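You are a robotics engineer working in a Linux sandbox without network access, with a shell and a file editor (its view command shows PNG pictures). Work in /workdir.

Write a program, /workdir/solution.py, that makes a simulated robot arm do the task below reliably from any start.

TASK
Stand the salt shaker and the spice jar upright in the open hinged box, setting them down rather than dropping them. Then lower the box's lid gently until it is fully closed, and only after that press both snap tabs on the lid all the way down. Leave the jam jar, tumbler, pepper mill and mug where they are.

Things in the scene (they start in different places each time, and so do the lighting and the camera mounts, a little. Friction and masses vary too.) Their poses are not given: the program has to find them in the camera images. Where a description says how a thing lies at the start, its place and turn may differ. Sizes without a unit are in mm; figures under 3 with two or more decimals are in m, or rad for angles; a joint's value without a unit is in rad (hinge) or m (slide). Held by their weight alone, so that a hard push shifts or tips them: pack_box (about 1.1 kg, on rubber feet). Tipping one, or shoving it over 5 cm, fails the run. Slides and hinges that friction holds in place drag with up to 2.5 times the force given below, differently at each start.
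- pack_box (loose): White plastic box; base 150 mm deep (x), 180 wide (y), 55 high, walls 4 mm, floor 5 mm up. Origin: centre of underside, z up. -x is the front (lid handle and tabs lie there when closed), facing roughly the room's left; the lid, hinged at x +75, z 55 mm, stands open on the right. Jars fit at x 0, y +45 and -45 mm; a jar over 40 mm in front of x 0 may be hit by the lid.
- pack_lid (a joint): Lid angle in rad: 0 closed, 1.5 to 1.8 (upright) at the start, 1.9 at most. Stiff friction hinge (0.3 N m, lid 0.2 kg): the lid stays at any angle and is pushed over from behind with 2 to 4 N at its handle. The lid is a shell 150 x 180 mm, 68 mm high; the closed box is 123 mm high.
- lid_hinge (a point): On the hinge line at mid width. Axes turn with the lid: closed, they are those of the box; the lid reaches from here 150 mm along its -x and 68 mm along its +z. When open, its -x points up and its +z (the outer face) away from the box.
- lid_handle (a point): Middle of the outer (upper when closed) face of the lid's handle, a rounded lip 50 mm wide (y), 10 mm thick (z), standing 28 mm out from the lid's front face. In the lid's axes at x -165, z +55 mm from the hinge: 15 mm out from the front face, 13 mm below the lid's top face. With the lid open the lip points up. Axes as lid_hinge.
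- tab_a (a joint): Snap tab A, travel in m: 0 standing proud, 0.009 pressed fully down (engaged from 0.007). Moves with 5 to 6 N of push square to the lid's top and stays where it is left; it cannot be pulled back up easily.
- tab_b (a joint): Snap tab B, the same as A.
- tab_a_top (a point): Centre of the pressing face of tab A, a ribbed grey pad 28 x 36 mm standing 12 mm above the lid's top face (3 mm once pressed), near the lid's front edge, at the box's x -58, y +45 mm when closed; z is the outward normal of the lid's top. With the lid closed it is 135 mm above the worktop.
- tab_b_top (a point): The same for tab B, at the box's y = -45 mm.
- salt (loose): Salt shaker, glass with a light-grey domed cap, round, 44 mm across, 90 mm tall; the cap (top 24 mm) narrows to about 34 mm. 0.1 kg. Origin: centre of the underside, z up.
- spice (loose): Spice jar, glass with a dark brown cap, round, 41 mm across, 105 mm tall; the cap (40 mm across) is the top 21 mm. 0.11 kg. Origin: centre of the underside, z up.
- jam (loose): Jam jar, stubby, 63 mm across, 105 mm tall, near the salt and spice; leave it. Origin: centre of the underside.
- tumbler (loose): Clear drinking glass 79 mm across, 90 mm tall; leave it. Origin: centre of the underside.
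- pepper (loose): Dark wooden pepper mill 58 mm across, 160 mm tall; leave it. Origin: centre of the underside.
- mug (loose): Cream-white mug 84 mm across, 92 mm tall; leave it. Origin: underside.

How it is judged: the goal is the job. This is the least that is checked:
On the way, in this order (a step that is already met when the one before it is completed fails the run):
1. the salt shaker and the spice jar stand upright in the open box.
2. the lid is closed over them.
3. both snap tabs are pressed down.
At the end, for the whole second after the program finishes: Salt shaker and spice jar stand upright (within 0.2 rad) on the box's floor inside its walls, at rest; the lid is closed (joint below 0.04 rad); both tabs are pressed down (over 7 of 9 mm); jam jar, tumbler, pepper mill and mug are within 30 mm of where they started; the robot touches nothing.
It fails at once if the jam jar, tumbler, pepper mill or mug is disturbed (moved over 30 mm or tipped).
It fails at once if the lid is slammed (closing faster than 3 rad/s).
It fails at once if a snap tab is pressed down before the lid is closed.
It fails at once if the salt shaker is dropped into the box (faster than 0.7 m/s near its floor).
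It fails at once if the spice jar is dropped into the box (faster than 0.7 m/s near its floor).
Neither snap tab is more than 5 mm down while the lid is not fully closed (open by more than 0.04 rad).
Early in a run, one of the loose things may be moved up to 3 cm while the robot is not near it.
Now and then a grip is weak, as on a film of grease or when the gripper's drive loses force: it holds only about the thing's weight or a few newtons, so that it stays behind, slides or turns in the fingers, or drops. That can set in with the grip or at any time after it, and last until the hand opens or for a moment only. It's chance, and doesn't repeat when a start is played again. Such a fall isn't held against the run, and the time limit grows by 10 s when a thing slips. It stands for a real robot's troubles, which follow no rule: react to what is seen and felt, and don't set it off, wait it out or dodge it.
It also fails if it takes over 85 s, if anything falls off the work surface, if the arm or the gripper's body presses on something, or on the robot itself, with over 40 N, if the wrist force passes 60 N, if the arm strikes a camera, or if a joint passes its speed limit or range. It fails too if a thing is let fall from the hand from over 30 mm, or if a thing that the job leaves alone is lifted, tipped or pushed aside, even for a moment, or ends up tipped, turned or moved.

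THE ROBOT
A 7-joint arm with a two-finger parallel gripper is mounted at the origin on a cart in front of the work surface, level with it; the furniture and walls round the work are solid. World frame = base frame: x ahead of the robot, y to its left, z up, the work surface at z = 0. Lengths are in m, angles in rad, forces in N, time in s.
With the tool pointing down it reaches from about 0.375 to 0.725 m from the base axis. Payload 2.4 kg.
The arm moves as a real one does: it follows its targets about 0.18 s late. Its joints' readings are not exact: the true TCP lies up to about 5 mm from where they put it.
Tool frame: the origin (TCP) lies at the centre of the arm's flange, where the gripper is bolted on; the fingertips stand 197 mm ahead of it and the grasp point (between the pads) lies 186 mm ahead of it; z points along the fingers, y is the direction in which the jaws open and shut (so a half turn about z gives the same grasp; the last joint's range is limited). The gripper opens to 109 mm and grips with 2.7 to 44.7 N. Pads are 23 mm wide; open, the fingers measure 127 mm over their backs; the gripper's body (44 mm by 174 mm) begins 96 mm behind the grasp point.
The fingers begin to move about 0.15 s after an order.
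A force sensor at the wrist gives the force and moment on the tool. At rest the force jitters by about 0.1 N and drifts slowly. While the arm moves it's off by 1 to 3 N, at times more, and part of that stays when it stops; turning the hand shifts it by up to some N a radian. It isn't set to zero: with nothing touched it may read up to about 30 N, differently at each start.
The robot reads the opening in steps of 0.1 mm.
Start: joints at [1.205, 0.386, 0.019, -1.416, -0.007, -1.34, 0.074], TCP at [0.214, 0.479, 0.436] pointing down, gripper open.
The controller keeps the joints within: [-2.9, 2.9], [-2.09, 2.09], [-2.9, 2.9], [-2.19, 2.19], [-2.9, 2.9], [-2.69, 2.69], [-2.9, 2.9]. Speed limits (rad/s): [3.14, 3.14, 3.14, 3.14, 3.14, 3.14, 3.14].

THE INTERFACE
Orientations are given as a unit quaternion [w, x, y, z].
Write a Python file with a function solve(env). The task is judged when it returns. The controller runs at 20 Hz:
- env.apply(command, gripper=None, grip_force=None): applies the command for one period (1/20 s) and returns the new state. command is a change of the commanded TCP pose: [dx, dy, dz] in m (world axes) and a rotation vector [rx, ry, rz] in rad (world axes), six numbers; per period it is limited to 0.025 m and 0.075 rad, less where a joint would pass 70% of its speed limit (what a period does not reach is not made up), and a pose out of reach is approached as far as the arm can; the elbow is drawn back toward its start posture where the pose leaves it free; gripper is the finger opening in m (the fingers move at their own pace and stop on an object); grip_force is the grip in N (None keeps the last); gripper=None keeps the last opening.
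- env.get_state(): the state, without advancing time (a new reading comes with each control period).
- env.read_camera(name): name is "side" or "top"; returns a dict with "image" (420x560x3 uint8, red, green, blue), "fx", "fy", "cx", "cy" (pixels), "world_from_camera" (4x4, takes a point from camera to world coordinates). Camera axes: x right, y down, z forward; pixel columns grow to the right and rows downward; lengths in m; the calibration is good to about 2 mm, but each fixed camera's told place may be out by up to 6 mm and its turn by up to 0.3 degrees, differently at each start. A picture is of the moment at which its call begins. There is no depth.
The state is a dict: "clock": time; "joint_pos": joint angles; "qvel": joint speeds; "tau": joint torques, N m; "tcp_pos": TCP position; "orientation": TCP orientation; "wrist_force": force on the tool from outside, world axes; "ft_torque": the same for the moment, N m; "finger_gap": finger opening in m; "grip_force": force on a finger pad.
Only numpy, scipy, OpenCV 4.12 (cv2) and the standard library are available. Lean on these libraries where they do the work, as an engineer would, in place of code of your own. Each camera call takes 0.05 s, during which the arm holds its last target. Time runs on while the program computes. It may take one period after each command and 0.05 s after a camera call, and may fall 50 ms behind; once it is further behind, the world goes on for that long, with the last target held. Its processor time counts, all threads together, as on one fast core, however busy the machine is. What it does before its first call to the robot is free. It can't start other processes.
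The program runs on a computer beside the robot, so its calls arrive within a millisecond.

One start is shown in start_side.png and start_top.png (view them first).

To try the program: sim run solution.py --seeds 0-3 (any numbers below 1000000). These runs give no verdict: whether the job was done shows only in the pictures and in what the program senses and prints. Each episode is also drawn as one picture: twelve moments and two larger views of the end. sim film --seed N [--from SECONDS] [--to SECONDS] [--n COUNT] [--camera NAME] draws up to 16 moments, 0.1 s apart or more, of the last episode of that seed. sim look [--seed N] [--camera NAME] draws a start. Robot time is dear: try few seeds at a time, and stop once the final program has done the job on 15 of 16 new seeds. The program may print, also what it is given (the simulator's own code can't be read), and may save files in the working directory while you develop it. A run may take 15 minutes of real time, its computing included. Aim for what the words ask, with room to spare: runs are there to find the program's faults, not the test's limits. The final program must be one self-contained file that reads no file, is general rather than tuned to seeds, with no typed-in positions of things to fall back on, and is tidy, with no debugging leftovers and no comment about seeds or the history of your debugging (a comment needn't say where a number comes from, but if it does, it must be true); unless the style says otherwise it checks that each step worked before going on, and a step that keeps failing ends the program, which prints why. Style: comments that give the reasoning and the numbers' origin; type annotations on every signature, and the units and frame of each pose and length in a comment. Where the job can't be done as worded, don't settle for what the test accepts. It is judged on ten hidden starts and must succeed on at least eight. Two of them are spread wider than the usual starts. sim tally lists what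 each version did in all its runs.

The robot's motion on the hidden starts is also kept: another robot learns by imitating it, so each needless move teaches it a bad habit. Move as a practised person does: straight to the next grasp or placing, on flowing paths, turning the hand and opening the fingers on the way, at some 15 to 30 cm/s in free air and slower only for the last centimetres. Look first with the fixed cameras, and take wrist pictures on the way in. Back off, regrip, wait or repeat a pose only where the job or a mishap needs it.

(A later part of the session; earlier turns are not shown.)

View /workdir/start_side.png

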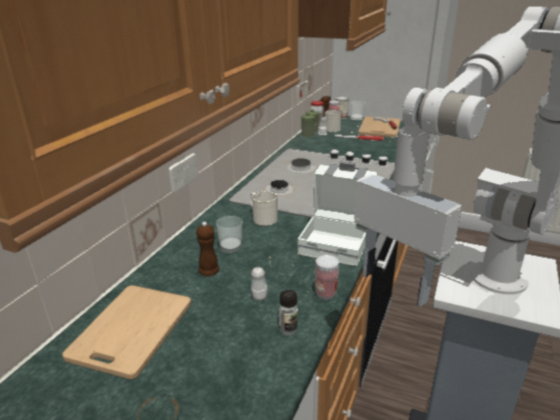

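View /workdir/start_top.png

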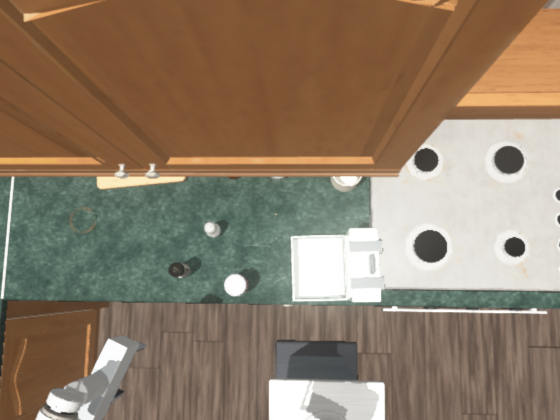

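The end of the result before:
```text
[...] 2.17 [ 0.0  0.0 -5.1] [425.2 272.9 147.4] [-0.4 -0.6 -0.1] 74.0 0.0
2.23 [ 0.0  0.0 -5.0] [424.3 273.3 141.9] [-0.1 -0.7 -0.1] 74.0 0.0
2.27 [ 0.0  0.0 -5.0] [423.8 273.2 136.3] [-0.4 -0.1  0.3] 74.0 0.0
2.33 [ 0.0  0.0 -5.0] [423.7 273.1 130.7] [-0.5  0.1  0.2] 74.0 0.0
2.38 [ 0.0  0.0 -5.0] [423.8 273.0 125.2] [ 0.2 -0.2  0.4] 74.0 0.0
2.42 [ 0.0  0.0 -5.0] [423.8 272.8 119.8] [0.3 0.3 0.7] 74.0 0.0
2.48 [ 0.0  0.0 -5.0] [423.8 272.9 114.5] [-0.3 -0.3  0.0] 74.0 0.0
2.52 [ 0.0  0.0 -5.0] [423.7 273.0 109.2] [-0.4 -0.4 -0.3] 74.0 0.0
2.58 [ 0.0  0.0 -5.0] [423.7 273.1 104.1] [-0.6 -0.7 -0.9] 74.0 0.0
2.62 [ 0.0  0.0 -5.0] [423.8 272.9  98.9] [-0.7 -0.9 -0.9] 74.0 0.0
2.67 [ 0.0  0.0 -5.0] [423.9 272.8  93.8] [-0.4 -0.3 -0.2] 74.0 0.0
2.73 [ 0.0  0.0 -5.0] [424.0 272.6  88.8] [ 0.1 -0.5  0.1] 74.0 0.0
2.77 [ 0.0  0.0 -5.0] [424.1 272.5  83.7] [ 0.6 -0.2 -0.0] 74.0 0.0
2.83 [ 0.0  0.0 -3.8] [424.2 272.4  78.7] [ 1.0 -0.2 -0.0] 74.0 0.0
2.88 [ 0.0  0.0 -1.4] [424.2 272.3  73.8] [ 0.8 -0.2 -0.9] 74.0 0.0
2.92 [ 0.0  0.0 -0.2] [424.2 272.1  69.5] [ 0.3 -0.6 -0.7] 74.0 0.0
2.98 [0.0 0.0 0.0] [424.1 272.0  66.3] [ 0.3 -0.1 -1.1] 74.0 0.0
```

```bash
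cd /workdir && wc -l solution.py && sed -n 1,520p solution.py
```

```bash
cd /workdir && sed -n 520,1100p solution.py
```

```text
1140 solution.py
"""Stand a salt shaker and a spice jar in a hinged box, close its lid and press its two snap tabs.

Things are found with the top camera, whose error is measured on the gripper in every picture, and
are looked at again on the way to each grasp and placing. Heights are found by touch. A jar that
gets away is looked for, stood up again if it has fallen over, and fetched once more.

Lengths are in m, angles in rad, forces in N. "World" is the robot's base frame; the box, lid and
tool frames are those of the task description.
"""

from __future__ import annotations

from dataclasses import dataclass
from enum import Enum, auto
from typing import Any, Callable, Sequence

import cv2
import numpy as np
from scipy.spatial.distance import cdist
from scipy.spatial.transform import Rotation

cv2.setNumThreads(1)  # processor time is charged for all threads together
Array = np.ndarray


class Failure(Exception):
    """A step has failed for good; the message says why."""


# ----------------------------------------------------------------------------------------------
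# Dimensions (m), from the task description unless a comment says otherwise
# ----------------------------------------------------------------------------------------------

GRASP_REACH = 0.186  # flange to grasp point, along tool z
WRIST_LENGTH = 0.14  # flange back to the wrist's axis, measured in the pictures
TIP = 0.011  # grasp point to fingertips, along tool z
FINGER_THICKNESS = 0.009  # along tool y: (127 - 109) / 2 mm
PAD_HALF_WIDTH = 0.0115  # along tool x
BODY_HALF = np.array([0.022, 0.087])  # gripper body, along tool x and y
BODY_Z = (0.008, 0.090)  # its two faces, tool z; the first was fitted to pictures of the gripper

BOX_HALF = np.array([0.075, 0.090])  # along box x and y
WALL_TOP, BOX_FLOOR = 0.055, 0.005  # box z
LID_DEPTH, LID_HEIGHT = 0.150, 0.068  # along lid -x and +z
HANDLE_TIP, HANDLE_FACE = 0.178, 0.055  # along lid -x; its outer face along lid z
TAB_X, TAB_Y = -0.058, 0.045  # box frame, lid closed
TAB_PROUD = 0.012  # above the lid's top face
PEPPER_HEIGHT = 0.160
CLUTTER_HEIGHT = 0.092  # the mug; the tumbler is lower


@dataclass(frozen=True)
class Jar:
    """A kind of jar. Lengths in m; heights are above its underside."""

    name: str
    radius: float
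    height: float
    cap_radius: float
    dark_cap: bool
    grip_height: float = 0.0
    grip_width: float = 0.0  # the jaws' gap on it at that height, as measured


# Jars are held a little above mid height: they hang upright, and can slide far before they fall.
SALT = Jar("salt shaker", 0.022, 0.090, 0.016, False, 0.050, 0.0367)
SPICE = Jar("spice jar", 0.0205, 0.105, 0.020, True, 0.060, 0.0405)
JAM = Jar("jam jar", 0.0315, 0.105, 0.031, False)


def heading(angle: float | Array) -> Array:
    """Unit vectors (..., 2) in the xy plane at the given angles (rad) from x."""
    return np.stack([np.cos(angle), np.sin(angle)], axis=-1)


def at_height(xy: Array, z: float | Array) -> Array:
    """Points (..., 3) made of xy (..., 2) and the height z (m, same frame)."""
    return np.concatenate([xy, np.broadcast_to(z, xy.shape[:-1])[..., None]], axis=-1)


def grid(*axes: Sequence[float] | Array) -> Array:
    """Every combination of the axes' values, one to a row."""
    return np.stack(np.meshgrid(*axes, indexing="ij"), axis=-1).reshape(-1, len(axes))


def box_to_world(box: Array, points: Array) -> Array:
    """World points (m) for box-frame points (m). box is (..., 3): world x, y (m) and yaw (rad)."""
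    x, y, z = np.moveaxis(points, -1, 0)
    c, s = np.cos(box[..., 2]), np.sin(box[..., 2])
    return np.stack(np.broadcast_arrays(box[..., 0] + c * x - s * y, box[..., 1] + s * x + c * y, z), -1)


def lid_to_box(angle: float | Array, points: Array) -> Array:
    """Box-frame points (m) for lid-frame points (m) with the lid open by angle (rad)."""
    x, y, z = np.moveaxis(points, -1, 0)
    c, s = np.cos(angle), np.sin(angle)
    return np.stack(np.broadcast_arrays(BOX_HALF[0] + c * x + s * z, y, WALL_TOP - s * x + c * z), -1)


# ----------------------------------------------------------------------------------------------
# Seeing
# ----------------------------------------------------------------------------------------------

CELL = 0.004  # m, spacing of the plan views that are searched
PLAN_X = np.arange(0.30, 0.76, CELL)  # world, m: the arm's reach and a margin
PLAN_Y = np.arange(-0.60, 0.75, CELL)
PLAN = grid(PLAN_X, PLAN_Y).reshape(len(PLAN_X), len(PLAN_Y), 2)
CLEARLY_UPRIGHT = 0.9  # share of a jar's round outline that is seen in the box


class View:
    """One camera picture, sampled at world points."""

    def __init__(self, shot: dict[str, Any]) -> None:
        self.intrinsics = np.array([[shot["fx"], 0, shot["cx"]], [0, shot["fy"], shot["cy"]], [0, 0, 1.0]])
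        self.axes = shot["world_from_camera"][:3, :3]
        self.origin = shot["world_from_camera"][:3, 3].copy()  # world, m
        image = shot["image"].astype(np.float32)
        self.grey = cv2.cvtColor(image, cv2.COLOR_RGB2GRAY)
        red, green, _ = cv2.split(cv2.GaussianBlur(image, (0, 0), 0.6))
        # The worktop is green and nothing on it is. A colour ratio tells them apart in shadow too.
        self.greenness = (green - red) / (green + red + 8.0)
        typical = np.median(self.greenness[self.greenness > 0.06][::7])
        self.bare = np.clip(2.5 * self.greenness / typical - 0.5, 0.0, 1.0)  # 1: worktop
        self.solid = 1.0 - self.bare  # 1: something else
        self.worktop_grey = float(np.median(self.grey[self.bare > 0.9][::7]))

    def project(self, points: Array) -> Array:
        """Pixels (..., 2) of world points (..., 3) in m."""
        to_image = self.intrinsics @ self.axes.T
        pixels = cv2.perspectiveTransform(points.reshape(1, -1, 3).astype(np.float32),
                                          np.column_stack([to_image, -to_image @ self.origin]))
        return pixels.reshape(*points.shape[:-1], 2)

    @staticmethod
    def read(layer: Array, pixels: Array) -> Array:
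        """Values of an image layer at pixels (rows, columns, 2)."""
        return cv2.remap(layer, pixels.astype(np.float32), None, cv2.INTER_LINEAR, borderMode=cv2.BORDER_REPLICATE)

    def sample(self, layer: Array, points: Array) -> Array:
        """Values of an image layer at world points (rows, columns, 3) in m."""
        return self.read(layer, self.project(points))

    def hide_arm(self, state: dict[str, Any]) -> None:
        """Mark the arm as neither worktop nor thing, so that no part of it is taken for a jar."""
        tcp = state["tcp_pos"]
        turn = Rotation.from_quat(state["orientation"], scalar_first=True)
        body = tcp + turn.apply(grid(*np.outer(BODY_HALF + 0.005, [-1, 1]), BODY_Z))
        wrist = tcp - turn.apply([0.0, 0.0, WRIST_LENGTH])
        outward = heading(np.arctan2(wrist[1], wrist[0]))
        left = np.array([-outward[1], outward[0], 0.0])
        arm = np.zeros(self.grey.shape, np.uint8)
        cv2.fillConvexPoly(arm, cv2.convexHull(self.project(body).round().astype(np.int32)), 1)
        # Hand's neck, wrist motor and forearm as thick lines; sizes (m) read off the pictures.
        for start, end, width in ((tcp, wrist, 0.065), (wrist, wrist + 0.08 * left, 0.075),
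                                  (wrist + 0.02 * left, wrist + np.append(-0.35 * outward, 0.20), 0.090)):
            line = self.project(np.array([start, end])).round().astype(np.int32)
            pixels_per_m = self.intrinsics[0, 0] / (self.origin[2] - end[2])
            cv2.polylines(arm, [line], False, 1, round(width * pixels_per_m))
        self.bare[arm > 0] = self.solid[arm > 0] = 0.0


def search(score: Callable[[Array], Array], guess: Array, span: Sequence[float],
           counts: Sequence[int]) -> tuple[Array, float]:
    """Best parameters within guess +- span and their score, on a grid refined twice."""
    span = np.array(span)
    for _ in range(3):
        trials = guess + span * grid(*(np.linspace(-1, 1, n) for n in counts))
        scores = score(trials)
        guess = trials[np.argmax(scores)]
        span, counts = span * 2.5 / (np.array(counts) - 1), [7] * len(counts)
    return guess, float(scores.max())


def camera_offset(view: View, state: dict[str, Any]) -> tuple[Array, float]:
    """Where the top camera shows the gripper less where the joints put it (world xy, m), and the
    fit's strength. Taking it off the camera's place cancels both the camera's and the arm's error."""
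    axes = Rotation.from_quat(state["orientation"], scalar_first=True).as_matrix()
    eye = (view.origin - state["tcp_pos"]) @ axes
    points, normals = [], []
    for across in (0, 1):
        for side in (-1, 1):
            normal = side * np.eye(3)[across]
            along = np.linspace(-0.85, 0.85, 12)[:, None] * np.eye(3)[1 - across] * BODY_HALF[1 - across]
            # The top face's edges always show; the bottom edge shows on a side facing the camera.
            for z in BODY_Z if eye @ normal > BODY_HALF[across] else BODY_Z[:1]:
                points.append(along + normal * BODY_HALF[across] + [0.0, 0.0, z])
                normals.append(np.tile(normal, (len(along), 1)))
    points = np.vstack(points) @ axes.T + state["tcp_pos"]
    step = 0.0015 * np.vstack(normals) @ axes.T

    def score(offsets: Array) -> Array:
        edge = points + at_height(offsets, 0.0)[:, None]
        contrast = view.sample(view.grey, edge - step) - view.sample(view.grey, edge + step)
        return np.sqrt(np.abs(contrast)).mean(axis=1)  # the root keeps one bright edge from ruling

    return search(score, np.zeros(2), (0.018, 0.018), (19, 19))


def jar_outline_score(view: View, jar: Jar, guess: Array) -> Callable[[Array], Array]:
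    """For rows of world xy (m) near guess, the share of an upright jar's outline there that has
    worktop outside and something else inside. Hidden parts count for nothing, wherever it is put."""
    ways = heading(np.linspace(0, 2 * np.pi, 32, endpoint=False))
    rings = ((jar.radius, 0.004), (jar.radius, 0.4 * jar.height), (jar.cap_radius, jar.height - 0.006))
    surface = view.project(np.vstack([at_height(guess + (r - 0.001) * ways, z) for r, z in rings]))
    hull = cv2.convexHull(surface)[:, 0]
    hull = np.vstack([hull, hull[:1]]) - view.project(at_height(guess, jar.height / 2))
    run = np.append(0.0, np.cumsum(np.linalg.norm(np.diff(hull, axis=0), axis=1)))
    edge = np.stack([np.interp(np.arange(40) / 40 * run[-1], run, axis) for axis in hull.T], axis=1)
    normal = (np.roll(edge, -1, axis=0) - np.roll(edge, 1, axis=0))[:, ::-1] * [1, -1]
    step = 1.3 * normal / np.linalg.norm(normal, axis=1, keepdims=True)  # pixels, outward

    def score(centres: Array) -> Array:
        pixels = view.project(at_height(centres, jar.height / 2))[:, None] + edge
        return (view.read(view.solid, pixels - step) * view.read(view.bare, pixels + step)).mean(axis=1)

    return score


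def fit_jar(view: View, jar: Jar, guess: Array, span: float) -> tuple[Array, float]:
    """World xy (m) of an upright jar within span (m) of guess, and the share of its outline seen."""
    return search(jar_outline_score(view, jar, guess), guess, (span, span), (21, 21))


def cap_matches(view: View, jar: Jar, xy: Array) -> bool:
    """Whether the thing at world xy (m) has this jar's cap: near black, or lighter than the worktop."""
    patch = at_height(xy + grid(*[np.linspace(-0.008, 0.008, 5)] * 2), jar.height)[None]
    shade = np.median(view.sample(view.grey, patch)) / view.worktop_grey
    neutral = np.median(view.sample(view.greenness, patch)) > -0.2  # the pepper mill is redder
    return bool(neutral and (shade < 0.95) == jar.dark_cap)


def find_jar(view: View, jar: Jar) -> Array | None:
    """World xy (m) of the jar if it stands upright on the worktop."""
    plan = 1.0 - view.sample(view.bare, at_height(PLAN, jar.height / 2))
    distance = np.hypot(*np.mgrid[-12:13, -12:13]) * CELL
    disc = distance < jar.radius
    ring = (distance > jar.radius + 0.006) & (distance < jar.radius + 0.014)
    response = cv2.filter2D(plan, -1, disc / disc.sum() - ring / ring.sum())
    peaks = (response == cv2.dilate(response, np.ones((9, 9)))) & (response > 0.5)
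    fits = [fit_jar(view, jar, xy, 0.010) for xy in PLAN[peaks]]
    fits = [(xy, seen) for xy, seen in fits if seen > 0.7 and cap_matches(view, jar, xy)]
    return max(fits, key=lambda fit: fit[1])[0] if fits else None


def find_fallen_jar(view: View, jar: Jar, open_worktop: Array) -> tuple[Array, float] | None:
    """Middle (world xy, m) and foot-to-cap direction (rad) of the jar if it lies on the cells of
    PLAN that open_worktop marks."""
    mask = (view.sample(view.solid, at_height(PLAN, jar.radius)) > 0.5) & open_worktop
    mask = cv2.morphologyEx(mask.astype(np.uint8), cv2.MORPH_OPEN, np.ones((3, 3)))
    count, labels = cv2.connectedComponents(mask)
    for label in range(1, count):
        cells = PLAN[labels == label]
        along = np.linalg.eigh(np.cov(cells.T))[1][:, 1]
        axes = np.array([along, [-along[1], along[0]]])
        local = cells @ axes.T
        length, width = np.ptp(local, axis=0)
        if abs(length - jar.height) > 0.018 or abs(width - 2 * jar.radius) > 0.012:
            continue
        middle = (local.min(axis=0) + local.max(axis=0)) / 2 @ axes
        # The spice jar's cap is its darker end, the salt shaker's its narrower one.
        ends = [(cells - middle) @ along * side > length / 2 - 0.020 for side in (1, -1)]
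        grey = view.sample(view.grey, at_height(cells, jar.radius)[None])[0]
        first, second = (np.median(grey[end]) if jar.dark_cap else end.sum() for end in ends)
        along = along if first < second else -along
        return middle, float(np.arctan2(along[1], along[0]))
    return None


def share_darker(dark: Array, light: Array) -> Array:
    """For rows of paired grey values, the share in which dark is darker; 6 % counts almost in full."""
    return np.tanh((light - dark) / (0.06 * light + 1.0)).clip(min=0.0).mean(axis=1)


def fit_jar_in_box(view: View, jar: Jar, guess: Array, span: float) -> tuple[Array, float]:
    """World xy (m) of a jar upright in the box within span (m) of guess, and the share of its outline
    seen. Its rim is darker than the box or, where a shadow adjoins it, than the salt shaker's cap."""
    ways = heading(np.linspace(0, 2 * np.pi, 32, endpoint=False))
    height = jar.height if jar.dark_cap else jar.height / 2

    def score(centres: Array) -> Array:
        cap, rim, beside = (view.sample(view.grey, at_height(centres[:, None] + radius * ways, height))
                            for radius in (0.005, jar.radius - 0.004, jar.radius + 0.004))
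        return share_darker(rim, beside if jar.dark_cap else np.maximum(beside, cap.mean(axis=1)[:, None]))

    return search(score, guess, (span, span), (int(span / 0.0015) + 1,) * 2)


def fit_fallen_in_box(view: View, jar: Jar, places: Array) -> tuple[Array, float]:
    """Middle (world x, y in m) and foot-to-cap direction (rad) of a jar lying in the box near one
    of the places (world xy, m), and the share of its outline seen."""

    def outline(step: float) -> Array:  # along, across and above the box's underside, m
        along = np.linspace(-0.4, 0.4, 9) * jar.height
        half = np.interp(along, [-0.01, 0.025], [jar.radius, jar.cap_radius]) + step
        ends = grid([-jar.height / 2 - step, jar.height / 2 + step], [-0.008, 0.0, 0.008])
        return at_height(np.vstack([np.column_stack([along, half]), np.column_stack([along, -half]), ends]),
                         BOX_FLOOR + jar.radius)

    def score(lies: Array) -> Array:
        share = share_darker(*(view.sample(view.grey, box_to_world(lies[:, None], outline(step)))
                               for step in (-0.005, 0.003)))
        cap = box_to_world(lies[:, None], np.array([[jar.height / 2 - 0.01, 0.0, BOX_FLOOR + jar.radius]]))
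        return share - 0.1 * jar.dark_cap * view.sample(view.grey, cap)[:, 0] / 255  # tells the ends apart

    lies = [at_height(places, way) for way in np.arange(0, 2 * np.pi, 0.13)]
    best = np.vstack(lies)[np.argmax(np.concatenate([score(batch) for batch in lies]))]
    return search(score, best, (0.004, 0.004, 0.13), (5, 5, 5))


def fit_box(view: View, guess: Array, span: float, turn: float) -> tuple[Array, float]:
    """Box pose (world x, y in m, yaw in rad) within span (m) and turn (rad) of guess, and the fit's
    strength, about 0.55 in full view. Parts hidden by the arm count for nothing."""
    front = grid([-BOX_HALF[0]], np.linspace(-0.085, 0.085, 16), [WALL_TOP])
    sides = grid(np.linspace(-0.070, 0.060, 12), [-BOX_HALF[1], BOX_HALF[1]], [WALL_TOP])
    rim = np.vstack([front, sides])
    out = np.vstack([np.tile([-1.0, 0.0, 0.0], (len(front), 1)), np.sign(sides) * [0.0, 1.0, 0.0]])
    # The blur spreads each edge over the 6 mm between the coarse trials.
    white = cv2.GaussianBlur(np.clip(view.grey / view.worktop_grey - 1.0, 0.0, 1.2), (0, 0), 1.3)
    dark = np.clip(1.3 - 2.0 * white, 0.0, 1.0) * (view.bare + view.solid)  # worktop or floor, not the arm

    def evidence(boxes: Array) -> Array:
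        edge = box_to_world(boxes[:, None], rim)
        step = box_to_world(boxes[:, None] * [0.0, 0.0, 1.0], out)
        contrast = view.sample(white, edge - 0.003 * step) - view.sample(white, edge + 0.003 * step)
        return np.clip(contrast, 0.0, None) * view.sample(dark, edge + 0.012 * step)

    count = int(2 * span / 0.006) + 1
    box, _ = search(lambda boxes: evidence(boxes).mean(axis=1), guess, (span, span, turn), (count, count, 5))
    # The front fixes one direction and either side the other.
    seen = evidence(box[None])[0]
    return box, float(min(seen[:len(front)].mean(), seen[len(front):].reshape(-1, 2).mean(axis=0).max()))


def find_box(view: View) -> tuple[Array, float]:
    """Box pose (world x, y in m, yaw in rad) and its fit: a light tray with worktop on three sides."""
    points = at_height(PLAN, WALL_TOP)
    solid = view.sample(view.solid, points)
    light = solid * (view.sample(view.grey, points) > 1.3 * view.worktop_grey)
    cells = np.moveaxis(np.mgrid[-36:37, -36:37], 0, -1) * CELL
    best = (-np.inf, np.zeros(3))
    for yaw in -np.pi / 2 + np.linspace(-0.7, 0.7, 15):  # its front faces roughly left
        x, y = cells @ heading(yaw), np.abs(cells @ heading(yaw + np.pi / 2))
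        tray = (np.abs(x) < BOX_HALF[0]) & (y < BOX_HALF[1])
        border = (x > -BOX_HALF[0] - 0.02) & (x < BOX_HALF[0]) & (y < BOX_HALF[1] + 0.02) & ~tray
        response = cv2.filter2D(light, -1, tray / tray.sum() - border / border.sum())
        cell = np.unravel_index(np.argmax(response), response.shape)
        if response[cell] > best[0]:
            best = (response[cell], np.append(PLAN[cell], yaw))
    return fit_box(view, best[1], 0.018, 0.12)


def find_lid_angle(view: View, box: Array) -> float:
    """Angle (rad) of the open lid, from its dark handle standing on its white front face."""
    angles = np.arange(1.40, 1.91, 0.01)[:, None]
    across = np.linspace(-0.018, 0.018, 7)
    handle = grid([-HANDLE_TIP + 0.006], across, HANDLE_FACE - np.array([0.002, 0.005, 0.008]))
    before = grid([-LID_DEPTH], across, [0.008, 0.020, 0.032])
    corners = grid([-LID_DEPTH], [-0.076, 0.076], np.linspace(0.006, LID_HEIGHT - 0.006, 8))
    dark, *light = (view.sample(view.grey, box_to_world(box, lid_to_box(angles, part))).mean(axis=1)
                    for part in (handle, before, corners))
    return float(angles[np.argmax(light[0] + 2 * light[1] - dark), 0])


def outlines(cells: Array) -> Array:
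    """World xy (m) of points along the outlines of the marked cells of PLAN, specks left out."""
    mask = cv2.morphologyEx(cells.astype(np.uint8), cv2.MORPH_OPEN, np.ones((3, 3)))
    contours, _ = cv2.findContours(mask, cv2.RETR_LIST, cv2.CHAIN_APPROX_NONE)
    return np.vstack([np.empty((0, 2))] + [PLAN[c[::3, 0, 1], c[::3, 0, 0]] for c in contours])


class Scene:
    """Where things are, in the world frame as the arm's joints measure it."""

    def __init__(self, env: Any) -> None:
        self.env = env
        self.offset: Array | None = None  # the top camera's error, world xy, m
        view = self.look()
        side = View(env.read_camera("side"))
        self.box, strength = find_box(view)  # world x, y (m) and yaw (rad)
        if strength < 0.15:
            raise Failure("the box is not to be seen")
        self.lid_angle = find_lid_angle(view, self.box)  # rad
        found = {jar: find_jar(view, jar) for jar in (SALT, SPICE, JAM)}
        self.standing = {jar: xy for jar, xy in found.items() if xy is not None}  # world xy, m
        self.fallen: dict[Jar, tuple[Array, float]] = {}  # middle (world xy, m), way of the cap (rad)
        self.packed: dict[Jar, Array] = {}  # box-frame xy, m
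        for jar in (SALT, SPICE):
            if jar not in self.standing:
                raise Failure(f"the {jar.name} is not to be seen")
        # The side camera's error (world xy, m) is the one shift that puts all jars where they are.
        scores = [(jar_outline_score(side, jar, xy), xy) for jar, xy in self.standing.items()]
        self.side_offset, _ = search(lambda shifts: sum(score(xy + shifts) for score, xy in scores),
                                     np.zeros(2), (0.036, 0.036), (25, 25))
        bare_rows = (view.sample(view.bare, at_height(PLAN, 0.0)) > 0.5).mean(axis=1) > 0.3
        self.edge = PLAN_X[np.argmax(bare_rows)]  # world x (m) of the worktop's front edge
        # Whatever else covers the worktop matters only as something to keep off: cells of PLAN.
        self.clutter = (view.sample(view.solid, at_height(PLAN, 0.05)) > 0.9) & self.open_worktop(0.02)
        self.tall = np.zeros_like(self.clutter)
        self.note_tall(view)

    def note_tall(self, view: View) -> None:
        """Mark what is reddish brown as tall enough to meet the gripper's body: the pepper mill, and
        the strip that the wall cabinet hides, where it may stand. Cells under the arm keep their mark."""
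        points = at_height(PLAN, PEPPER_HEIGHT / 2)
        brown = (view.greenness < -0.12) & (view.grey < 1.5 * view.worktop_grey)
        seen = view.sample(view.bare + view.solid, points) > 0.9
        tall = (view.sample(brown.astype(np.float32), points) > 0.5) & self.open_worktop(0.025)
        self.tall = np.where(seen, tall, self.tall)

    def to_box(self, xy: Array) -> Array:
        """Box-frame xy (m) of world xy (..., 2) in m."""
        return (xy - self.box[:2]) @ heading(self.box[2] + np.array([0.0, np.pi / 2])).T

    def from_box(self, xy: Array) -> Array:
        """World xy (m) of box-frame xy (..., 2) in m."""
        return box_to_world(self.box, at_height(xy, 0.0))[..., :2]

    def open_worktop(self, margin: float) -> Array:
        """The cells of PLAN more than margin (m) from the worktop's edge, the box and the standing jars."""
        x, y = np.moveaxis(np.abs(self.to_box(PLAN.reshape(-1, 2))).reshape(PLAN.shape), -1, 0)
        cells = (x > BOX_HALF[0] + margin) | (y > BOX_HALF[1] + margin)
        for jar, xy in self.standing.items():
            cells &= (PLAN_X[:, None] - xy[0]) ** 2 + (PLAN_Y - xy[1]) ** 2 > (jar.radius + margin) ** 2
        return cells & (PLAN[..., 0] > self.edge + margin)

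    def obstacles(self, but: Jar) -> Array:
        """All but one jar as upright cylinders, in rows of world x, y, radius and height (m)."""
        jars = {**self.standing, **{jar: self.from_box(xy) for jar, xy in self.packed.items()}}
        rows = [[*xy, jar.radius, jar.height] for jar, xy in jars.items() if jar is not but]
        x, y = (np.linspace(-half, half, 16) for half in BOX_HALF)
        walls = np.vstack([grid(x, y[[0, -1]]), grid(x[[0, -1]], y)])
        lid = grid(np.linspace(0.072, 0.170, 4), y)  # what it overhangs between 1.5 and 1.8 rad
        for xy, radius, height in ((self.from_box(walls), 0.002, WALL_TOP),
                                   (self.from_box(lid), 0.008, WALL_TOP + HANDLE_TIP),
                                   (outlines(self.clutter), 0.0, CLUTTER_HEIGHT),
                                   (outlines(self.tall), 0.004, PEPPER_HEIGHT)):
            rows += np.hstack([xy, np.tile([radius, height], (len(xy), 1))]).tolist()
        return np.array(rows)

    def look(self) -> View:
        """A top picture, corrected by where it shows the gripper."""
        state = self.env.get_state()
        view = View(self.env.read_camera("top"))
        offset, strength = camera_offset(view, state)
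        if self.offset is None:
            self.offset = offset
        elif strength > 4.6 and np.linalg.norm(offset - self.offset) < 0.008:
            # Over the white box the gripper's outline is lost, and the fit is weak or far off.
            self.offset = self.offset + 0.6 * (offset - self.offset)
        view.origin[:2] -= self.offset
        view.hide_arm(state)
        return view

    def update(self) -> View:
        """Follow the things that are in view: any of them may have been moved by up to 3 cm."""
        view = self.look()
        box, strength = fit_box(view, self.box, 0.036, 0.10)
        if strength > 0.2:
            self.box = box
        for jar, before in self.standing.items():
            xy, seen = fit_jar(view, jar, before, 0.036)
            # A half-hidden jar is fitted up to 6 mm off, so there only a clear move is believed.
            if seen > 0.8 or (seen > 0.45 and np.linalg.norm(xy - before) > 0.008):
                self.standing[jar] = xy
        self.note_tall(view)
        return view

    def check_from_side(self, jar: Jar) -> None:
        """Follow a standing jar that the hand hides from above. The side view is the coarser one, so
        only a clear move is believed."""
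        view = View(self.env.read_camera("side"))
        expected = self.standing[jar] + self.side_offset
        xy, seen = fit_jar(view, jar, expected, 0.034)
        if seen > max(0.4, fit_jar(view, jar, expected, 0.005)[1] + 0.15):
            self.standing[jar] = xy - self.side_offset

    def find_packed(self, view: View, jar: Jar) -> bool:
        """Correct a packed jar's place from a picture. False if no upright jar shows there."""
        xy, seen = fit_jar_in_box(view, jar, self.from_box(self.packed[jar]), 0.033)
        if seen > CLEARLY_UPRIGHT:
            self.packed[jar] = self.to_box(xy)
        return seen > 0.7

    def doubtful(self) -> list[Jar]:
        """The packed jars that a new picture does not show upright in their places."""
        view = self.look()
        return [jar for jar in self.packed if not self.find_packed(view, jar)]

    def locate(self, jar: Jar) -> None:
        """Find a jar that has got away: lying or standing, on the worktop or in the box."""
        for record in (self.standing, self.fallen, self.packed):
            record.pop(jar, None)
        view = self.update()
        if (lie := find_fallen_jar(view, jar, self.open_worktop(0.006))) is not None:
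            self.fallen[jar] = lie
        elif (xy := find_jar(view, jar)) is not None:
            self.standing[jar] = xy
        else:
            self.locate_in_box(view, jar)

    def locate_in_box(self, view: View, jar: Jar) -> None:
        """Find a jar on the box's floor, upright or lying, whichever outline fits better."""
        places = grid(np.arange(-0.048, 0.049, 0.004), np.arange(-0.064, 0.065, 0.004))  # box frame, m
        for other in self.packed.values():
            places = places[np.linalg.norm(places - other, axis=1) > 0.040]
        places = self.from_box(places)
        xy, upright = max((fit_jar_in_box(view, jar, place, 0.009) for place in places[::7]),
                          key=lambda fit: fit[1])
        lie, lying = fit_fallen_in_box(view, jar, places)
        if max(upright, lying) < 0.7:
            raise Failure(f"the {jar.name} is neither on the worktop nor in the box")
        if upright > min(CLEARLY_UPRIGHT, lying + 0.05):
            self.packed[jar] = self.to_box(xy)
        else:
            self.fallen[jar] = (lie[:2], float(lie[2]))


# ----------------------------------------------------------------------------------------------
# Moving
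```

```text
# Moving
# ----------------------------------------------------------------------------------------------
# A hand pose is [x, y, z, yaw, pitch]: the grasp point (world, m), the direction of the jaws' axis
# from world x (rad), and the hand's turn about that axis from pointing straight down (rad).

PERIOD = 0.05  # s
FAST, NEAR, CREEP = 0.28, 0.10, 0.025  # m/s: in free air, among things, feeling for contact
ACCELERATION = 0.9  # m/s^2
GRIP, FIRM_GRIP = 18.0, 40.0  # N: for a jar of 1 N, and for one that has begun to slide
POSE_WEIGHTS = np.array([1.0, 1.0, 1.0, 0.24, 0.40])  # m of path per m, and per rad of turn

# Measured in the pictures: the wall cabinet hangs beyond world x 0.63 m above z 0.455 m, and the
# wrist is 0.035 m in radius.
WRIST_REACH = GRASP_REACH + WRIST_LENGTH  # m from the grasp point
WRIST_MAX_X = 0.575  # world, m: leaves 20 mm to the cabinet
WRIST_UNDER_CABINET = (0.062, 0.095)  # grasp point z (m): well clear below it, about to touch it


class Outcome(Enum):
    """How a path ended."""

    ARRIVED = auto()
    CONTACT = auto()
    INTERRUPTED = auto()


@dataclass
class Leg:
    """One straight piece of a path."""

    pose: Array  # hand pose at its end
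    speed: float = FAST  # m/s
    blend: float = 0.0  # m before and after its end over which the corner is rounded
    opening: float | None = None  # m, ordered as it begins
    knock: float | None = None  # N: a sudden force this large, in any direction, ends the path
    press: float | None = None  # N: so does this much upward force, built up since the leg began


def hand_pose(xy: Array, z: float, yaw: float, pitch: float = 0.0) -> Array:
    """Hand pose from world xy and z (m) and the two angles (rad)."""
    return np.array([xy[0], xy[1], z, yaw, pitch])


def raised(pose: Array, height: float) -> Array:
    """The hand pose moved up by height (m)."""
    return pose + np.array([0.0, 0.0, height, 0.0, 0.0])


def hand_turn(poses: Array) -> Rotation:
    """World orientation of the tool for one hand pose or for rows of them."""
    yaw, pitch = poses[..., 3], poses[..., 4]
    return Rotation.from_euler("ZXY", np.stack([yaw + np.pi / 2, np.full_like(yaw, np.pi), pitch], -1))


def hand_room(poses: Array, opening: float, obstacles: Array) -> Array:
    """For each row of hand poses, the least gap (m) between the hand, opened so far (m), and the
    obstacles (see Scene.obstacles). They stand on the worktop, so the way down is clear as well."""
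    finger = (opening + FINGER_THICKNESS) / 2
    spheres = np.vstack([  # tool x, y, z from the grasp point, and radius, m
        grid([-0.0065, 0.0065], [-finger, finger], [0.005, -0.02, -0.045, -0.07], [0.006]),
        grid([0.0], np.linspace(-0.066, 0.066, 5), [-0.118, -0.158], [0.028]),
        [[0.0, 0.0, -0.22, 0.035], [0.0, 0.0, -WRIST_REACH, 0.11]]])
    centres = poses[:, None, :3] + spheres[:, :3] @ hand_turn(poses).as_matrix().transpose(0, 2, 1)
    room = np.full(len(poses), 0.05)  # more than this is plenty, so only nearer obstacles are tried
    for centre, radius in zip(centres.transpose(1, 0, 2), spheres[:, 3]):
        low, high = centre.min(axis=0) - radius - 0.05, centre.max(axis=0) + radius + 0.05
        xy, sizes = obstacles[:, :2], obstacles[:, 2:3]
        near = obstacles[np.all((xy + sizes > low[:2]) & (xy - sizes < high[:2]), axis=1)
                         & (obstacles[:, 3] > low[2])]
        level = np.maximum(cdist(centre[:, :2], near[:, :2]) - near[:, 2], 0.0)
        gaps = np.hypot(level, np.maximum(centre[:, 2:] - near[:, 3], 0.0)) - radius
        room = np.minimum(room, gaps.min(axis=1, initial=np.inf))
    return room


def reachable(poses: Array) -> Array:
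    """For each row of hand poses, whether the wrist is within reach and short of the cabinet."""
    wrist = poses[:, :3] - hand_turn(poses).apply([0.0, 0.0, WRIST_REACH])
    radius = np.linalg.norm(wrist[:, :2], axis=1)
    return (radius > 0.39) & (radius < 0.70) & ((wrist[:, 0] < WRIST_MAX_X) | (poses[:, 4] == 0.0))


def flange_pose(pose: Array) -> tuple[Array, Rotation]:
    """TCP position (world, m) and orientation for a hand pose, leaning back from the cabinet."""
    turn = hand_turn(pose)
    excess = pose[0] - WRIST_REACH * turn.apply([0.0, 0.0, 1.0])[0] - WRIST_MAX_X
    lean = max(excess, 0.0) / WRIST_REACH * np.interp(pose[2], WRIST_UNDER_CABINET, [0.0, 1.0])
    turn = Rotation.from_rotvec([0.0, -lean, 0.0]) * turn
    return pose[:3] - turn.apply([0.0, 0.0, GRASP_REACH]), turn


def timed_path(start: Array, legs: Sequence[Leg], start_speed: float) -> list[tuple[Array, Leg]]:
    """A hand pose and its leg for each period: corners rounded, speed and acceleration limited."""
    corners = np.array([start] + [leg.pose for leg in legs]) * POSE_WEIGHTS
    lengths = np.maximum(np.linalg.norm(np.diff(corners, axis=0), axis=1), 1e-9)
    ways = np.diff(corners, axis=0) / lengths[:, None]
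    points, limits, ends = [corners[:1]], [[legs[0].speed]], []
    for i, leg in enumerate(legs):
        cut = min(leg.blend, lengths[i], 0.5 * lengths[i + 1]) if i + 1 < len(legs) else 0.0
        here = points[-1][-1]
        cut = min(cut, float(np.linalg.norm(corners[i + 1] - here)))
        entry = corners[i + 1] - cut * ways[i]
        count = int(np.linalg.norm(entry - here) / 0.001)
        if count:
            points.append(np.linspace(here, entry, count + 1)[1:])
            limits.append(np.full(count, leg.speed))
        if cut > 0.001:  # a quadratic Bezier curve round the corner
            u = np.linspace(0, 1, int(cut / 0.0005) + 1)[1:, None]
            points.append(corners[i + 1] - (1 - u) ** 2 * cut * ways[i] + u ** 2 * cut * ways[i + 1])
            limits.append(leg.speed + (legs[i + 1].speed - leg.speed) * u[:, 0])
        ends.append(sum(map(len, points)) - 1)
    points, speed = np.vstack(points), np.concatenate(limits)
    if len(points) < 3:
        return [(legs[-1].pose, legs[-1])]
    steps = np.maximum(np.linalg.norm(np.diff(points, axis=0), axis=1), 1e-9)
    bend = np.linalg.norm(np.diff(np.diff(points, axis=0) / steps[:, None], axis=0), axis=1) / steps[1:]
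    speed[1:-1] = np.minimum(speed[1:-1], np.sqrt(1.5 * ACCELERATION / np.maximum(bend, 1e-6)))
    speed[0], speed[-1] = start_speed, 0.0
    # v^2 may change by at most 2 a s: a running minimum from each end.
    budget = 2 * ACCELERATION * np.append(0.0, np.cumsum(steps))
    squared = np.minimum.accumulate(speed ** 2 - budget) + budget
    squared = np.minimum.accumulate((squared + budget)[::-1])[::-1] - budget
    speed = np.sqrt(np.maximum(squared, 0.0))
    times = np.append(0.0, np.cumsum(2 * steps / (speed[1:] + speed[:-1])))
    ticks = np.arange(1, np.ceil(times[-1] / PERIOD) + 1) * PERIOD
    poses = np.stack([np.interp(ticks, times, axis) for axis in points.T], axis=1) / POSE_WEIGHTS
    return [(pose, legs[i]) for pose, i in zip(poses, np.searchsorted(times[ends[:-1]], ticks))]


class Arm:
    """Sends hand poses to the robot and keeps its latest readings."""

    def __init__(self, env: Any) -> None:
        self.env = env
        self.state = env.get_state()
        self.position = self.state["tcp_pos"].copy()  # commanded TCP, world, m
        self.turn = Rotation.from_quat(self.state["orientation"], scalar_first=True)
        jaws = self.turn.apply([0.0, 1.0, 0.0])
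        self.pose = np.append(self.grasp_point, [np.arctan2(jaws[1], jaws[0]), 0.0])  # commanded
        self.speed = 0.0  # m/s along the commanded path
        self.opening: float | None = None  # m, commanded
        self.grip = GRIP  # N, commanded
        self.history = [self.state]  # one state per period
        self.zero = self.recent_force()  # world, N; taken anew before each press, as the sensor drifts

    @property
    def grasp_point(self) -> Array:
        """Measured grasp point, world, m."""
        turn = Rotation.from_quat(self.state["orientation"], scalar_first=True)
        return self.state["tcp_pos"] + turn.apply([0.0, 0.0, GRASP_REACH])

    @property
    def pressing(self) -> float:
        """Upward force on the tool (N) that has built up since the present press began."""
        return float(self.state["wrist_force"][2] - self.zero[2])

    def recent_force(self) -> Array:
        """The wrist force's level (world, N) over the last 0.4 s."""
        return np.median([state["wrist_force"] for state in self.history[-8:]], axis=0)

    def step(self, pose: Array) -> None:
        """Command a hand pose for one period, as far as the controller's limits allow."""
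        position, turn = flange_pose(pose)
        shift, spin = position - self.position, (turn * self.turn.inv()).as_rotvec()
        share = 1.0 / max(1.0, np.linalg.norm(shift) / 0.0245, np.linalg.norm(spin) / 0.073)
        self.state = self.env.apply(np.append(shift, spin) * share, self.opening, self.grip)
        self.position = self.position + shift * share
        self.turn = Rotation.from_rotvec(spin * share) * self.turn
        self.speed = float(np.linalg.norm((pose - self.pose) * POSE_WEIGHTS)) / PERIOD
        self.pose = pose
        self.history.append(self.state)

    def follow(self, legs: Sequence[Leg], until: Callable[[], bool] = lambda: False) -> Outcome:
        """Run along the legs, to their end, to a contact, or until until() says so."""
        path = timed_path(self.pose, legs, self.speed)
        if legs[-1].knock or legs[-1].press:
            path += path[-1:] * 3  # the arm is 0.18 s late, and so is the contact
        press = None
        for pose, leg in path:
            level = self.recent_force()
            if leg.press != press:
                press, self.zero = leg.press, level
            if leg.opening is not None:
                self.opening = leg.opening
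            self.step(pose)
            knocked = leg.knock and np.linalg.norm(self.state["wrist_force"] - level) > leg.knock
            if knocked or (press and self.pressing > press):
                return Outcome.CONTACT
            if until():
                return Outcome.INTERRUPTED
        self.speed = 0.0
        return Outcome.ARRIVED

    def run_ahead(self, legs: Sequence[Leg]) -> None:
        """Send two periods' travel at once, so that the arm flows on through a camera call."""
        pose, _ = timed_path(self.pose, legs, self.speed)[:2][-1]
        self.step(pose)
        self.speed /= 2

    def hold(self, seconds: float, until: Callable[[], bool] = lambda: False) -> bool:
        """Keep the commanded pose for so long. True if until() came first."""
        for _ in range(round(seconds / PERIOD)):
            self.step(self.pose)
            if until():
                return True
        return False

    def ease_off(self) -> None:
        """Stop going up or down: the command, which runs ahead of the arm, comes back to its height."""
        self.step(raised(self.pose, self.grasp_point[2] - self.pose[2]))
        self.speed = 0.0

    def halt(self) -> None:
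        """Stop where the hand is, taking the command back in every direction."""
        self.step(np.append(self.grasp_point, self.pose[3:]))
        self.speed = 0.0

    def distance_to(self, pose: Array) -> float:
        """Level distance (m) from the commanded grasp point to a hand pose."""
        return float(np.linalg.norm(self.pose[:2] - pose[:2]))


# ----------------------------------------------------------------------------------------------
# The job
# ----------------------------------------------------------------------------------------------

ATTEMPTS = 6  # at each jar
APPROACH_OPENING = 0.074  # m: 15 mm to spare on each side of a jar
FALLEN_OPENING = 0.062  # m: 9 mm, as a fallen jar may lie close to a wall
RELEASE_OPENING = 0.056  # m: 6 mm, as room in the box is tight
OVER_JARS = 0.160  # grasp point z (m) at which the fingertips clear the jars by 40 mm
OVER_FALLEN = 0.190  # the same for a jar held at any slant, which reaches 67 mm from the grasp point
CARRY_CLEARANCE = 0.040  # m under a carried jar: it can slide nearly so far before the jaws show it
MAX_SLIDE = 0.055  # m: by then the jar's top has reached the fingertips
# Box frame, m. The jaws lie along the box's y, where the gripper's body clears the open lid; this
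# spacing shares the room evenly between the outer finger and the wall and the inner one and a jar.
SLOT_X, SLOT_Y = -0.005, 0.037
OVER_LID = WALL_TOP + HANDLE_TIP + 0.022 + TIP  # grasp point z (m): fingertips 22 mm over the handle
PUSH_RUN_UP = 0.024  # m behind the handle at which the fingers come down
BUMP = 9.0  # N: an unplanned contact; in free air the reading was seen to jump by up to 5 N
TOUCH = 4.0  # N upward: a jar has been set down; at creeping speed the noise is about 1 N


class Mishap(Exception):
    """A try at a jar went wrong in a way that another try may put right."""


class Job:
    """Packs the two jars, closes the lid and presses its tabs."""

    def __init__(self, env: Any) -> None:
        self.arm = Arm(env)
        self.lookout = self.arm.pose.copy()  # at its start the arm hides none of the worktop
        self.scene = Scene(env)

    def run(self) -> None:
        """Do the whole job."""
        standing = self.scene.standing
        # The jar nearer to the box comes first: with the hand at the box, the wrist would hide it.
        jars = sorted((SALT, SPICE), key=lambda jar: -self.scene.to_box(standing[jar])[0])
        outer = max(jars, key=lambda jar: standing[jar][0])
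        slots = {jar: np.array([SLOT_X, SLOT_Y if jar is outer else -SLOT_Y]) for jar in jars}
        for jar in jars:
            self.pack(jar, slots[jar])
        self.go_behind_lid()
        if doubtful := self.scene.doubtful():  # from behind the lid, the arm hides neither jar
            for jar in doubtful:
                print(f"The {jar.name} is not seen upright in its place.")
                self.find_again(jar)
                self.pack(jar, slots[jar])
            self.go_behind_lid()
            if doubtful := self.scene.doubtful():
                for jar in doubtful:
                    self.scene.locate(jar)
                if len(self.scene.packed) < len(jars):
                    raise Failure("a jar does not stay upright in the box")
        lid_top = self.close_lid()
        for y in (-TAB_Y, TAB_Y):
            self.press_tab(y, lid_top)
        self.arm.follow([Leg(raised(self.arm.pose, 0.06))])
        self.arm.hold(0.2)

    def box_pose(self, point: Array | Sequence[float]) -> Array:
        """Hand pose with the grasp point at a box-frame point (m) and the jaws along the box's y."""
        x, y, z = box_to_world(self.scene.box, np.asarray(point))
        return np.array([x, y, z, self.scene.box[2] + np.pi / 2, 0.0])

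    def way_up(self, height: float = OVER_JARS) -> list[Leg]:
        """The leg that takes the fingers straight up to world z height (m), if they are below it."""
        rise = height - self.arm.pose[2]
        return [Leg(raised(self.arm.pose, rise), 0.22, 0.035)] if rise > 0.005 else []

    def approach(self, plan: Callable[[], list[Leg]], height: float, looks: dict[float, Callable[[], object]],
< truncated lines 294-326 >
...t(f"The {jar.name} {mishap}.")
                self.find_again(jar)
        if jar not in scene.packed:
            raise Failure(f"the {jar.name} could not be put into the box in {ATTEMPTS} tries")

    def base_height(self, xy: Array) -> float:
        """World z (m) of what a jar at world xy (m) stands on."""
        return BOX_FLOOR if np.all(np.abs(self.scene.to_box(xy)) < BOX_HALF) else 0.0

    def grasp_pose(self, jar: Jar) -> Array:
        """Hand pose on the jar, turned from the yaw it is set down with only as its neighbours demand."""
        xy = self.scene.standing[jar]
        turns = np.arange(-16, 13) / 10  # rad; the last joint's range ends soon after the upper end
        yaws = self.scene.box[2] + np.pi / 2 + turns
        poses = grid([xy[0]], [xy[1]], [self.base_height(xy) + jar.grip_height], yaws, [0.0])
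        room = hand_room(poses, APPROACH_OPENING, self.scene.obstacles(but=jar))
        return poses[np.argmax(room.clip(max=0.020) - 0.003 * np.abs(turns))]

    def way_in(self, goal: Array, height: float = OVER_JARS, opening: float = APPROACH_OPENING) -> list[Leg]:
        """Legs that bring the fingers, opened so far (m), over hand pose goal at world z height (m),
        unless they are over it already, and down to it."""
        over = [Leg(raised(goal, height - goal[2]), FAST, 0.035, opening)]
        # The last 70 mm are slow enough for a finger to land on a jar with well under 60 N.
        down = [Leg(raised(goal, 0.070), 0.18, knock=BUMP), Leg(goal, NEAR, knock=BUMP)]
        if self.arm.distance_to(goal) > 0.012 or self.arm.pose[2] > height:
            return over + down
        return down if self.arm.pose[2] > down[0].pose[2] else down[1:]

    def pick(self, jar: Jar) -> None:
        """Bring the open fingers round the standing jar, unless they are there already, and grip it."""
        arm, scene = self.arm, self.scene
        if arm.distance_to(scene.standing[jar]) > 0.005 or arm.pose[2] > jar.height:
            # A look from above before the hand hides the jar, and one from the side as it descends.
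            looks = {0.11: scene.update, 0.010: lambda: scene.check_from_side(jar)}
            if self.approach(lambda: self.way_in(self.grasp_pose(jar)), OVER_JARS, looks) is Outcome.CONTACT:
                raise Mishap("was not where the fingers came down")
        if abs(self.grip() - jar.grip_width) > 0.004:
            raise Mishap("was not gripped squarely")

    def grip(self) -> float:
        """Close the jaws and return their gap (m); a grip that does not build up is taken again."""
        arm = self.arm
        for _ in range(ATTEMPTS):
            arm.opening, arm.grip = 0.0, GRIP
            arm.hold(PERIOD)
            view = self.scene.update()  # while the fingers close
            for packed in self.scene.packed:
                self.scene.find_packed(view, packed)
            if arm.hold(0.9, lambda: arm.state["grip_force"] > 0.7 * GRIP) or self.lost():
                return arm.state["finger_gap"]
            print("The grip is weak; gripping again.")
            self.release()
        raise Failure("the gripper gives no force")

    def lost(self) -> bool:
        """Whether the closed jaws hold nothing."""
        return self.arm.state["finger_gap"] < 0.020

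    def release(self) -> None:
        """Stop the hand and open the jaws enough to clear a jar."""
        arm = self.arm
        arm.opening = max(arm.opening or 0.0, RELEASE_OPENING)
        arm.ease_off()
        self.scene.update()  # while the fingers open
        if not arm.hold(1.5, lambda: arm.state["finger_gap"] > RELEASE_OPENING - 0.007):
            raise Failure("the fingers do not open")

    def free_slot(self, slot: Array, things: Array) -> Array:
        """The place nearest to slot (both box-frame xy, m) with room for jar and fingers among
        the obstacles `things`: the other jar may not stand quite where it was meant to."""
        places = grid(SLOT_X + 0.01 * np.arange(-2, 3), np.linspace(-0.047, 0.047, 48))
        poses = np.array([self.box_pose([x, y, SALT.grip_height]) for x, y in places])
        jar_room = (cdist(poses[:, :2], things[:, :2]) - things[:, 2]).min(axis=1) - SALT.radius
        room = np.minimum(hand_room(poses, RELEASE_OPENING, things), jar_room).clip(max=0.008)
        return places[np.argmax(room - 0.05 * np.linalg.norm(places - slot, axis=1))]

    def carry(self, jar: Jar, slot: Array) -> None:
        """Lift the gripped jar, take it to slot (box-frame xy, m) and set it down by feel. A jar that
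        slides as it is lifted is put back instead, to be gripped afresh."""
        arm, scene = self.arm, self.scene
        source, width = arm.pose.copy(), arm.state["finger_gap"]
        held_at = arm.grasp_point[2] - self.base_height(source[:2])  # the arm's height error included
        del scene.standing[jar]
        things = scene.obstacles(but=jar)
        slot = self.free_slot(slot, things)
        # As low as the things along the way allow, so that a fall is short.
        way = np.linspace(source[:2], scene.from_box(slot), 30)
        passed = cdist(way, things[:, :2]).min(axis=0) < things[:, 2] + 0.048
        height = held_at + things[passed, 3].max(initial=WALL_TOP) + CARRY_CLEARANCE

        def slipping() -> bool:
            # Both jars narrow toward the top, so the jaws close on a sliding one. The pad's force
            # dips for one reading as a jar leaves the worktop; two in a row are a weak grip.
            weak = all(state["grip_force"] < 0.3 * GRIP for state in arm.history[-2:])
            return weak or abs(arm.state["finger_gap"] - width) > 0.0008

        def goal(above: float = 0.0) -> Array:
            return self.box_pose(np.append(slot, held_at + BOX_FLOOR + above))

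        def over(pose: Array, level: float) -> Leg:
            return Leg(hand_pose(pose, level, pose[3]), FAST, 0.045, knock=BUMP)

        def way_there() -> list[Leg]:
            return [over(goal(), height), Leg(goal(0.035), 0.18, knock=BUMP),
                    Leg(goal(0.008), 0.09, knock=BUMP), Leg(goal(-0.010), CREEP, press=TOUCH)]

        higher = height + 0.015  # for a jar that has slid down in the fingers
        if self.approach(way_there, height, {0.12: scene.update}, slipping) is Outcome.INTERRUPTED:
            print(f"The {jar.name} slides in the fingers.")
            arm.grip = FIRM_GRIP
            if arm.distance_to(source) < 0.01 and arm.grasp_point[2] < source[2] + 0.04:
                arm.ease_off()
                self.lower(source, MAX_SLIDE)
                self.let_go(source)
                scene.standing[jar] = source[:2]
                return
            far = arm.distance_to(goal()) > 0.03
            self.lower(goal(), MAX_SLIDE, self.way_up(higher) + [over(goal(), higher)] if far else [])
        if not self.lost() and not self.is_down(goal()):
            arm.halt()
            self.lower(source, MAX_SLIDE, self.way_up(higher) + [over(source, higher)])
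            self.let_go(source)
            raise Mishap("met something on its way and was put back")
        self.let_go(goal())
        scene.packed[jar] = slot

    def lower(self, goal: Array, early: float, before: Sequence[Leg] = ()) -> None:
        """After the legs `before`, lower the held jar to hand pose goal, where it may touch up to
        `early` (m) too soon."""
        above = raised(goal, early if before else np.clip(self.arm.pose[2] - goal[2], 0.0, early))
        self.arm.follow([*before, Leg(above, 0.18, knock=BUMP), Leg(raised(goal, -0.012), 0.04, press=TOUCH)],
                        self.lost)

    def is_down(self, goal: Array) -> bool:
        """Whether the hand has reached hand pose goal, allowing for a jar that has slid. Resting on
        the box's wall or on another jar, it would be 50 mm or more too high."""
        return self.arm.distance_to(goal) < 0.01 and self.arm.grasp_point[2] < goal[2] + 0.046

    def let_go(self, goal: Array) -> None:
        """Release a jar that has been lowered toward hand pose goal, if it has got there."""
        if self.lost():
            raise Mishap("slipped out of the fingers")
        if not self.is_down(goal):
            self.arm.halt()
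            raise Failure("the jar in the hand cannot be set down, as something is in its way")
        self.release()

    # ---- recovery

    def find_again(self, jar: Jar) -> None:
        """Get the arm out of the picture and find where the jar has got to."""
        arm, scene = self.arm, self.scene
        if arm.speed > 0.0 and arm.pose[2] < OVER_JARS:
            arm.ease_off()
        if not self.lost():
            self.release()
        arm.follow(self.way_up(OVER_LID) + [Leg(self.lookout, opening=APPROACH_OPENING)])
        arm.hold(0.3)
        scene.locate(jar)
        if jar in scene.packed:  # it may stay, unless it is in the way of the lid or of the other jar
            x, y = scene.packed[jar]
            if x < -0.030 or (len(scene.packed) == 1 and abs(y) < 0.020):
                scene.standing[jar] = scene.from_box(scene.packed.pop(jar))

    def righting_poses(self, jar: Jar, middle: Array, way: float) -> tuple[Array, Array]:
        """Hand poses to grip and to put down a jar that lies at world xy middle (m), its cap toward
        way (rad). Gripped with the hand leaning 45 degrees toward the cap, it is upright once the
        hand leans as far the other way. Where that grip is barred, it is first laid down better."""
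        scene = self.scene
        things = scene.obstacles(but=jar)
        lying_z = jar.radius + 0.005  # keeps the leaning fingertips' corners 10 mm off the ground
        grip_z = self.base_height(middle) + lying_z
        held_at = jar.grip_height + 0.003  # above its centre of mass, so that it tends to hang upright

        def room(poses: Array) -> Array:
            return np.where(reachable(poses), hand_room(poses, FALLEN_OPENING, things), -1.0)

        # Half a turn of yaw gives the same grip: take the one well within the last joint's range.
        yaw = (way + np.pi / 2 + 2.0) % np.pi - 2.0
        lean = np.pi / 4 * np.sign(np.sin(yaw - way))
        spots = PLAN[::5, ::5][scene.open_worktop(0.07)[::5, ::5]]
        spots = spots[(spots[:, 0] < WRIST_MAX_X) & (spots[:, 1] > scene.box[1])]
        spots = spots[(cdist(spots, things[:, :2]) - things[:, 2]).min(axis=1) > 0.07]
        ends = np.array([hand_pose(xy, lying_z, turn) for xy in spots for turn in np.arange(-3.0, 0.9, 0.3)])
        if not len(ends):
            raise Failure(f"there is no free place to stand the fallen {jar.name}")
        start = hand_pose(middle + (held_at - jar.height / 2) * heading(way), grip_z, yaw, lean)
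        if room(start[None])[0] > 0.004:
            ends[:, 2], ends[:, 4] = held_at, -lean
            end_room = room(ends)
        else:
            starts = np.array([hand_pose(middle + along * heading(way), grip_z, yaw) for along in (0, -0.02, 0.02)])
            start = starts[np.argmax(room(starts).clip(max=0.008))]
            end_room = np.minimum(room(ends), room(ends + [0.0, 0.0, 0.0, 0.0, lean]) - 0.01)
        if room(start[None])[0] < -0.002 or end_room.max() < 0.005:
            raise Failure(f"there is no room to stand the fallen {jar.name} up")
        effort = np.linalg.norm((ends - start) * POSE_WEIGHTS, axis=1)
        return start, ends[np.argmax(end_room.clip(max=0.02) - 0.02 * effort)]

    def right(self, jar: Jar) -> None:
        """Take one step toward standing a fallen jar up on the worktop."""
        arm = self.arm
        start, end = self.righting_poses(jar, *self.scene.fallen.pop(jar))
        if arm.follow(self.way_in(start, OVER_LID, FALLEN_OPENING)) is Outcome.CONTACT or self.grip() < 0.03:
            raise Mishap("could not be picked up where it lay")
        arm.grip = FIRM_GRIP
        across = Leg(raised(end, OVER_FALLEN - end[2]), FAST, 0.03)
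        self.lower(end, 0.015, self.way_up(OVER_FALLEN) + [across])
        self.let_go(end)

    # ---- lid

    def push_pose(self, angle: float, back_off: float = 0.0) -> Array:
        """Hand pose with the shut fingertips on the handle, or back_off (m) behind it, at a lid angle.

        The box slides at 5.5 N or so (measured) and the hinge may take 0.75 N m, so the push needs
        the handle's full leverage. While the lid is steep, the fingertips' front edge bears 10 mm
        below the handle's tip; later their flat end rides on the tip, clear of the lid's edge.
        """
        flat = np.interp(angle, [0.6, 1.05], [1.0, 0.0])
        on_handle = np.array([-HANDLE_TIP + 0.010 * (1 - flat), 0.0, HANDLE_FACE + back_off])
        return self.box_pose(lid_to_box(angle, on_handle) + [PAD_HALF_WIDTH - 0.006 * flat, 0.0, TIP])

    def go_behind_lid(self) -> None:
        """Shut the fingers and take them over the lid, to just above where the push begins."""
        arm, behind = self.arm, self.push_pose(self.scene.lid_angle, PUSH_RUN_UP)
        legs = [Leg(self.box_pose([0.035, 0.0, OVER_LID]), FAST, 0.04, opening=0.0),
                Leg(hand_pose(behind, OVER_LID, behind[3]), FAST, 0.025), Leg(behind, 0.15)]
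        arm.follow(self.way_up() + legs, lambda: arm.distance_to(behind) < 0.002)
        arm.run_ahead(legs[-1:])

    def close_lid(self) -> float:
        """Push the lid shut along its arc. Returns its top's world z (m) as felt."""
        arm, start = self.arm, self.scene.lid_angle
        legs = [Leg(self.push_pose(start, PUSH_RUN_UP), 0.15, 0.010, knock=BUMP)]
        # 0.18 m/s turns the lid at 1 rad/s. It is met at about half of that and lands at 0.15 rad/s.
        for angle in np.linspace(start, 0.05, 24):
            speed = 0.10 if angle == start else np.interp(angle, [0.05, 0.35], [0.05, 0.18])
            legs.append(Leg(self.push_pose(angle), speed, 0.005, knock=2 * BUMP))
        # The hinge's drag is steady, so a further 5 N is the lid's stop; more could rock the box.
        shut = self.push_pose(0.0)
        legs += [Leg(shut, CREEP, knock=2 * BUMP), Leg(raised(shut, -0.016), CREEP, press=5.0)]
        top = self.feel_lid(legs, LID_HEIGHT - HANDLE_FACE)
        if top is None:
            # The fingers may have slipped off the handle: press on the lid's top, between the tabs.
            print("The lid was not felt to shut; pressing on its top.")
            on_top = self.box_pose([TAB_X + 0.010, 0.0, WALL_TOP + LID_HEIGHT + TIP])
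            top = self.feel_lid(self.way_up(OVER_LID) + [
                Leg(hand_pose(on_top, OVER_LID, on_top[3]), FAST, 0.02),
                Leg(raised(on_top, 0.02), 0.08, knock=2 * BUMP), Leg(raised(on_top, -0.012), CREEP, press=12.0)], 0.0)
        if top is None:
            arm.follow([Leg(raised(arm.pose, 0.05), NEAR)])
            raise Failure("the lid does not close")
        return top

    def feel_lid(self, legs: Sequence[Leg], below_top: float) -> float | None:
```

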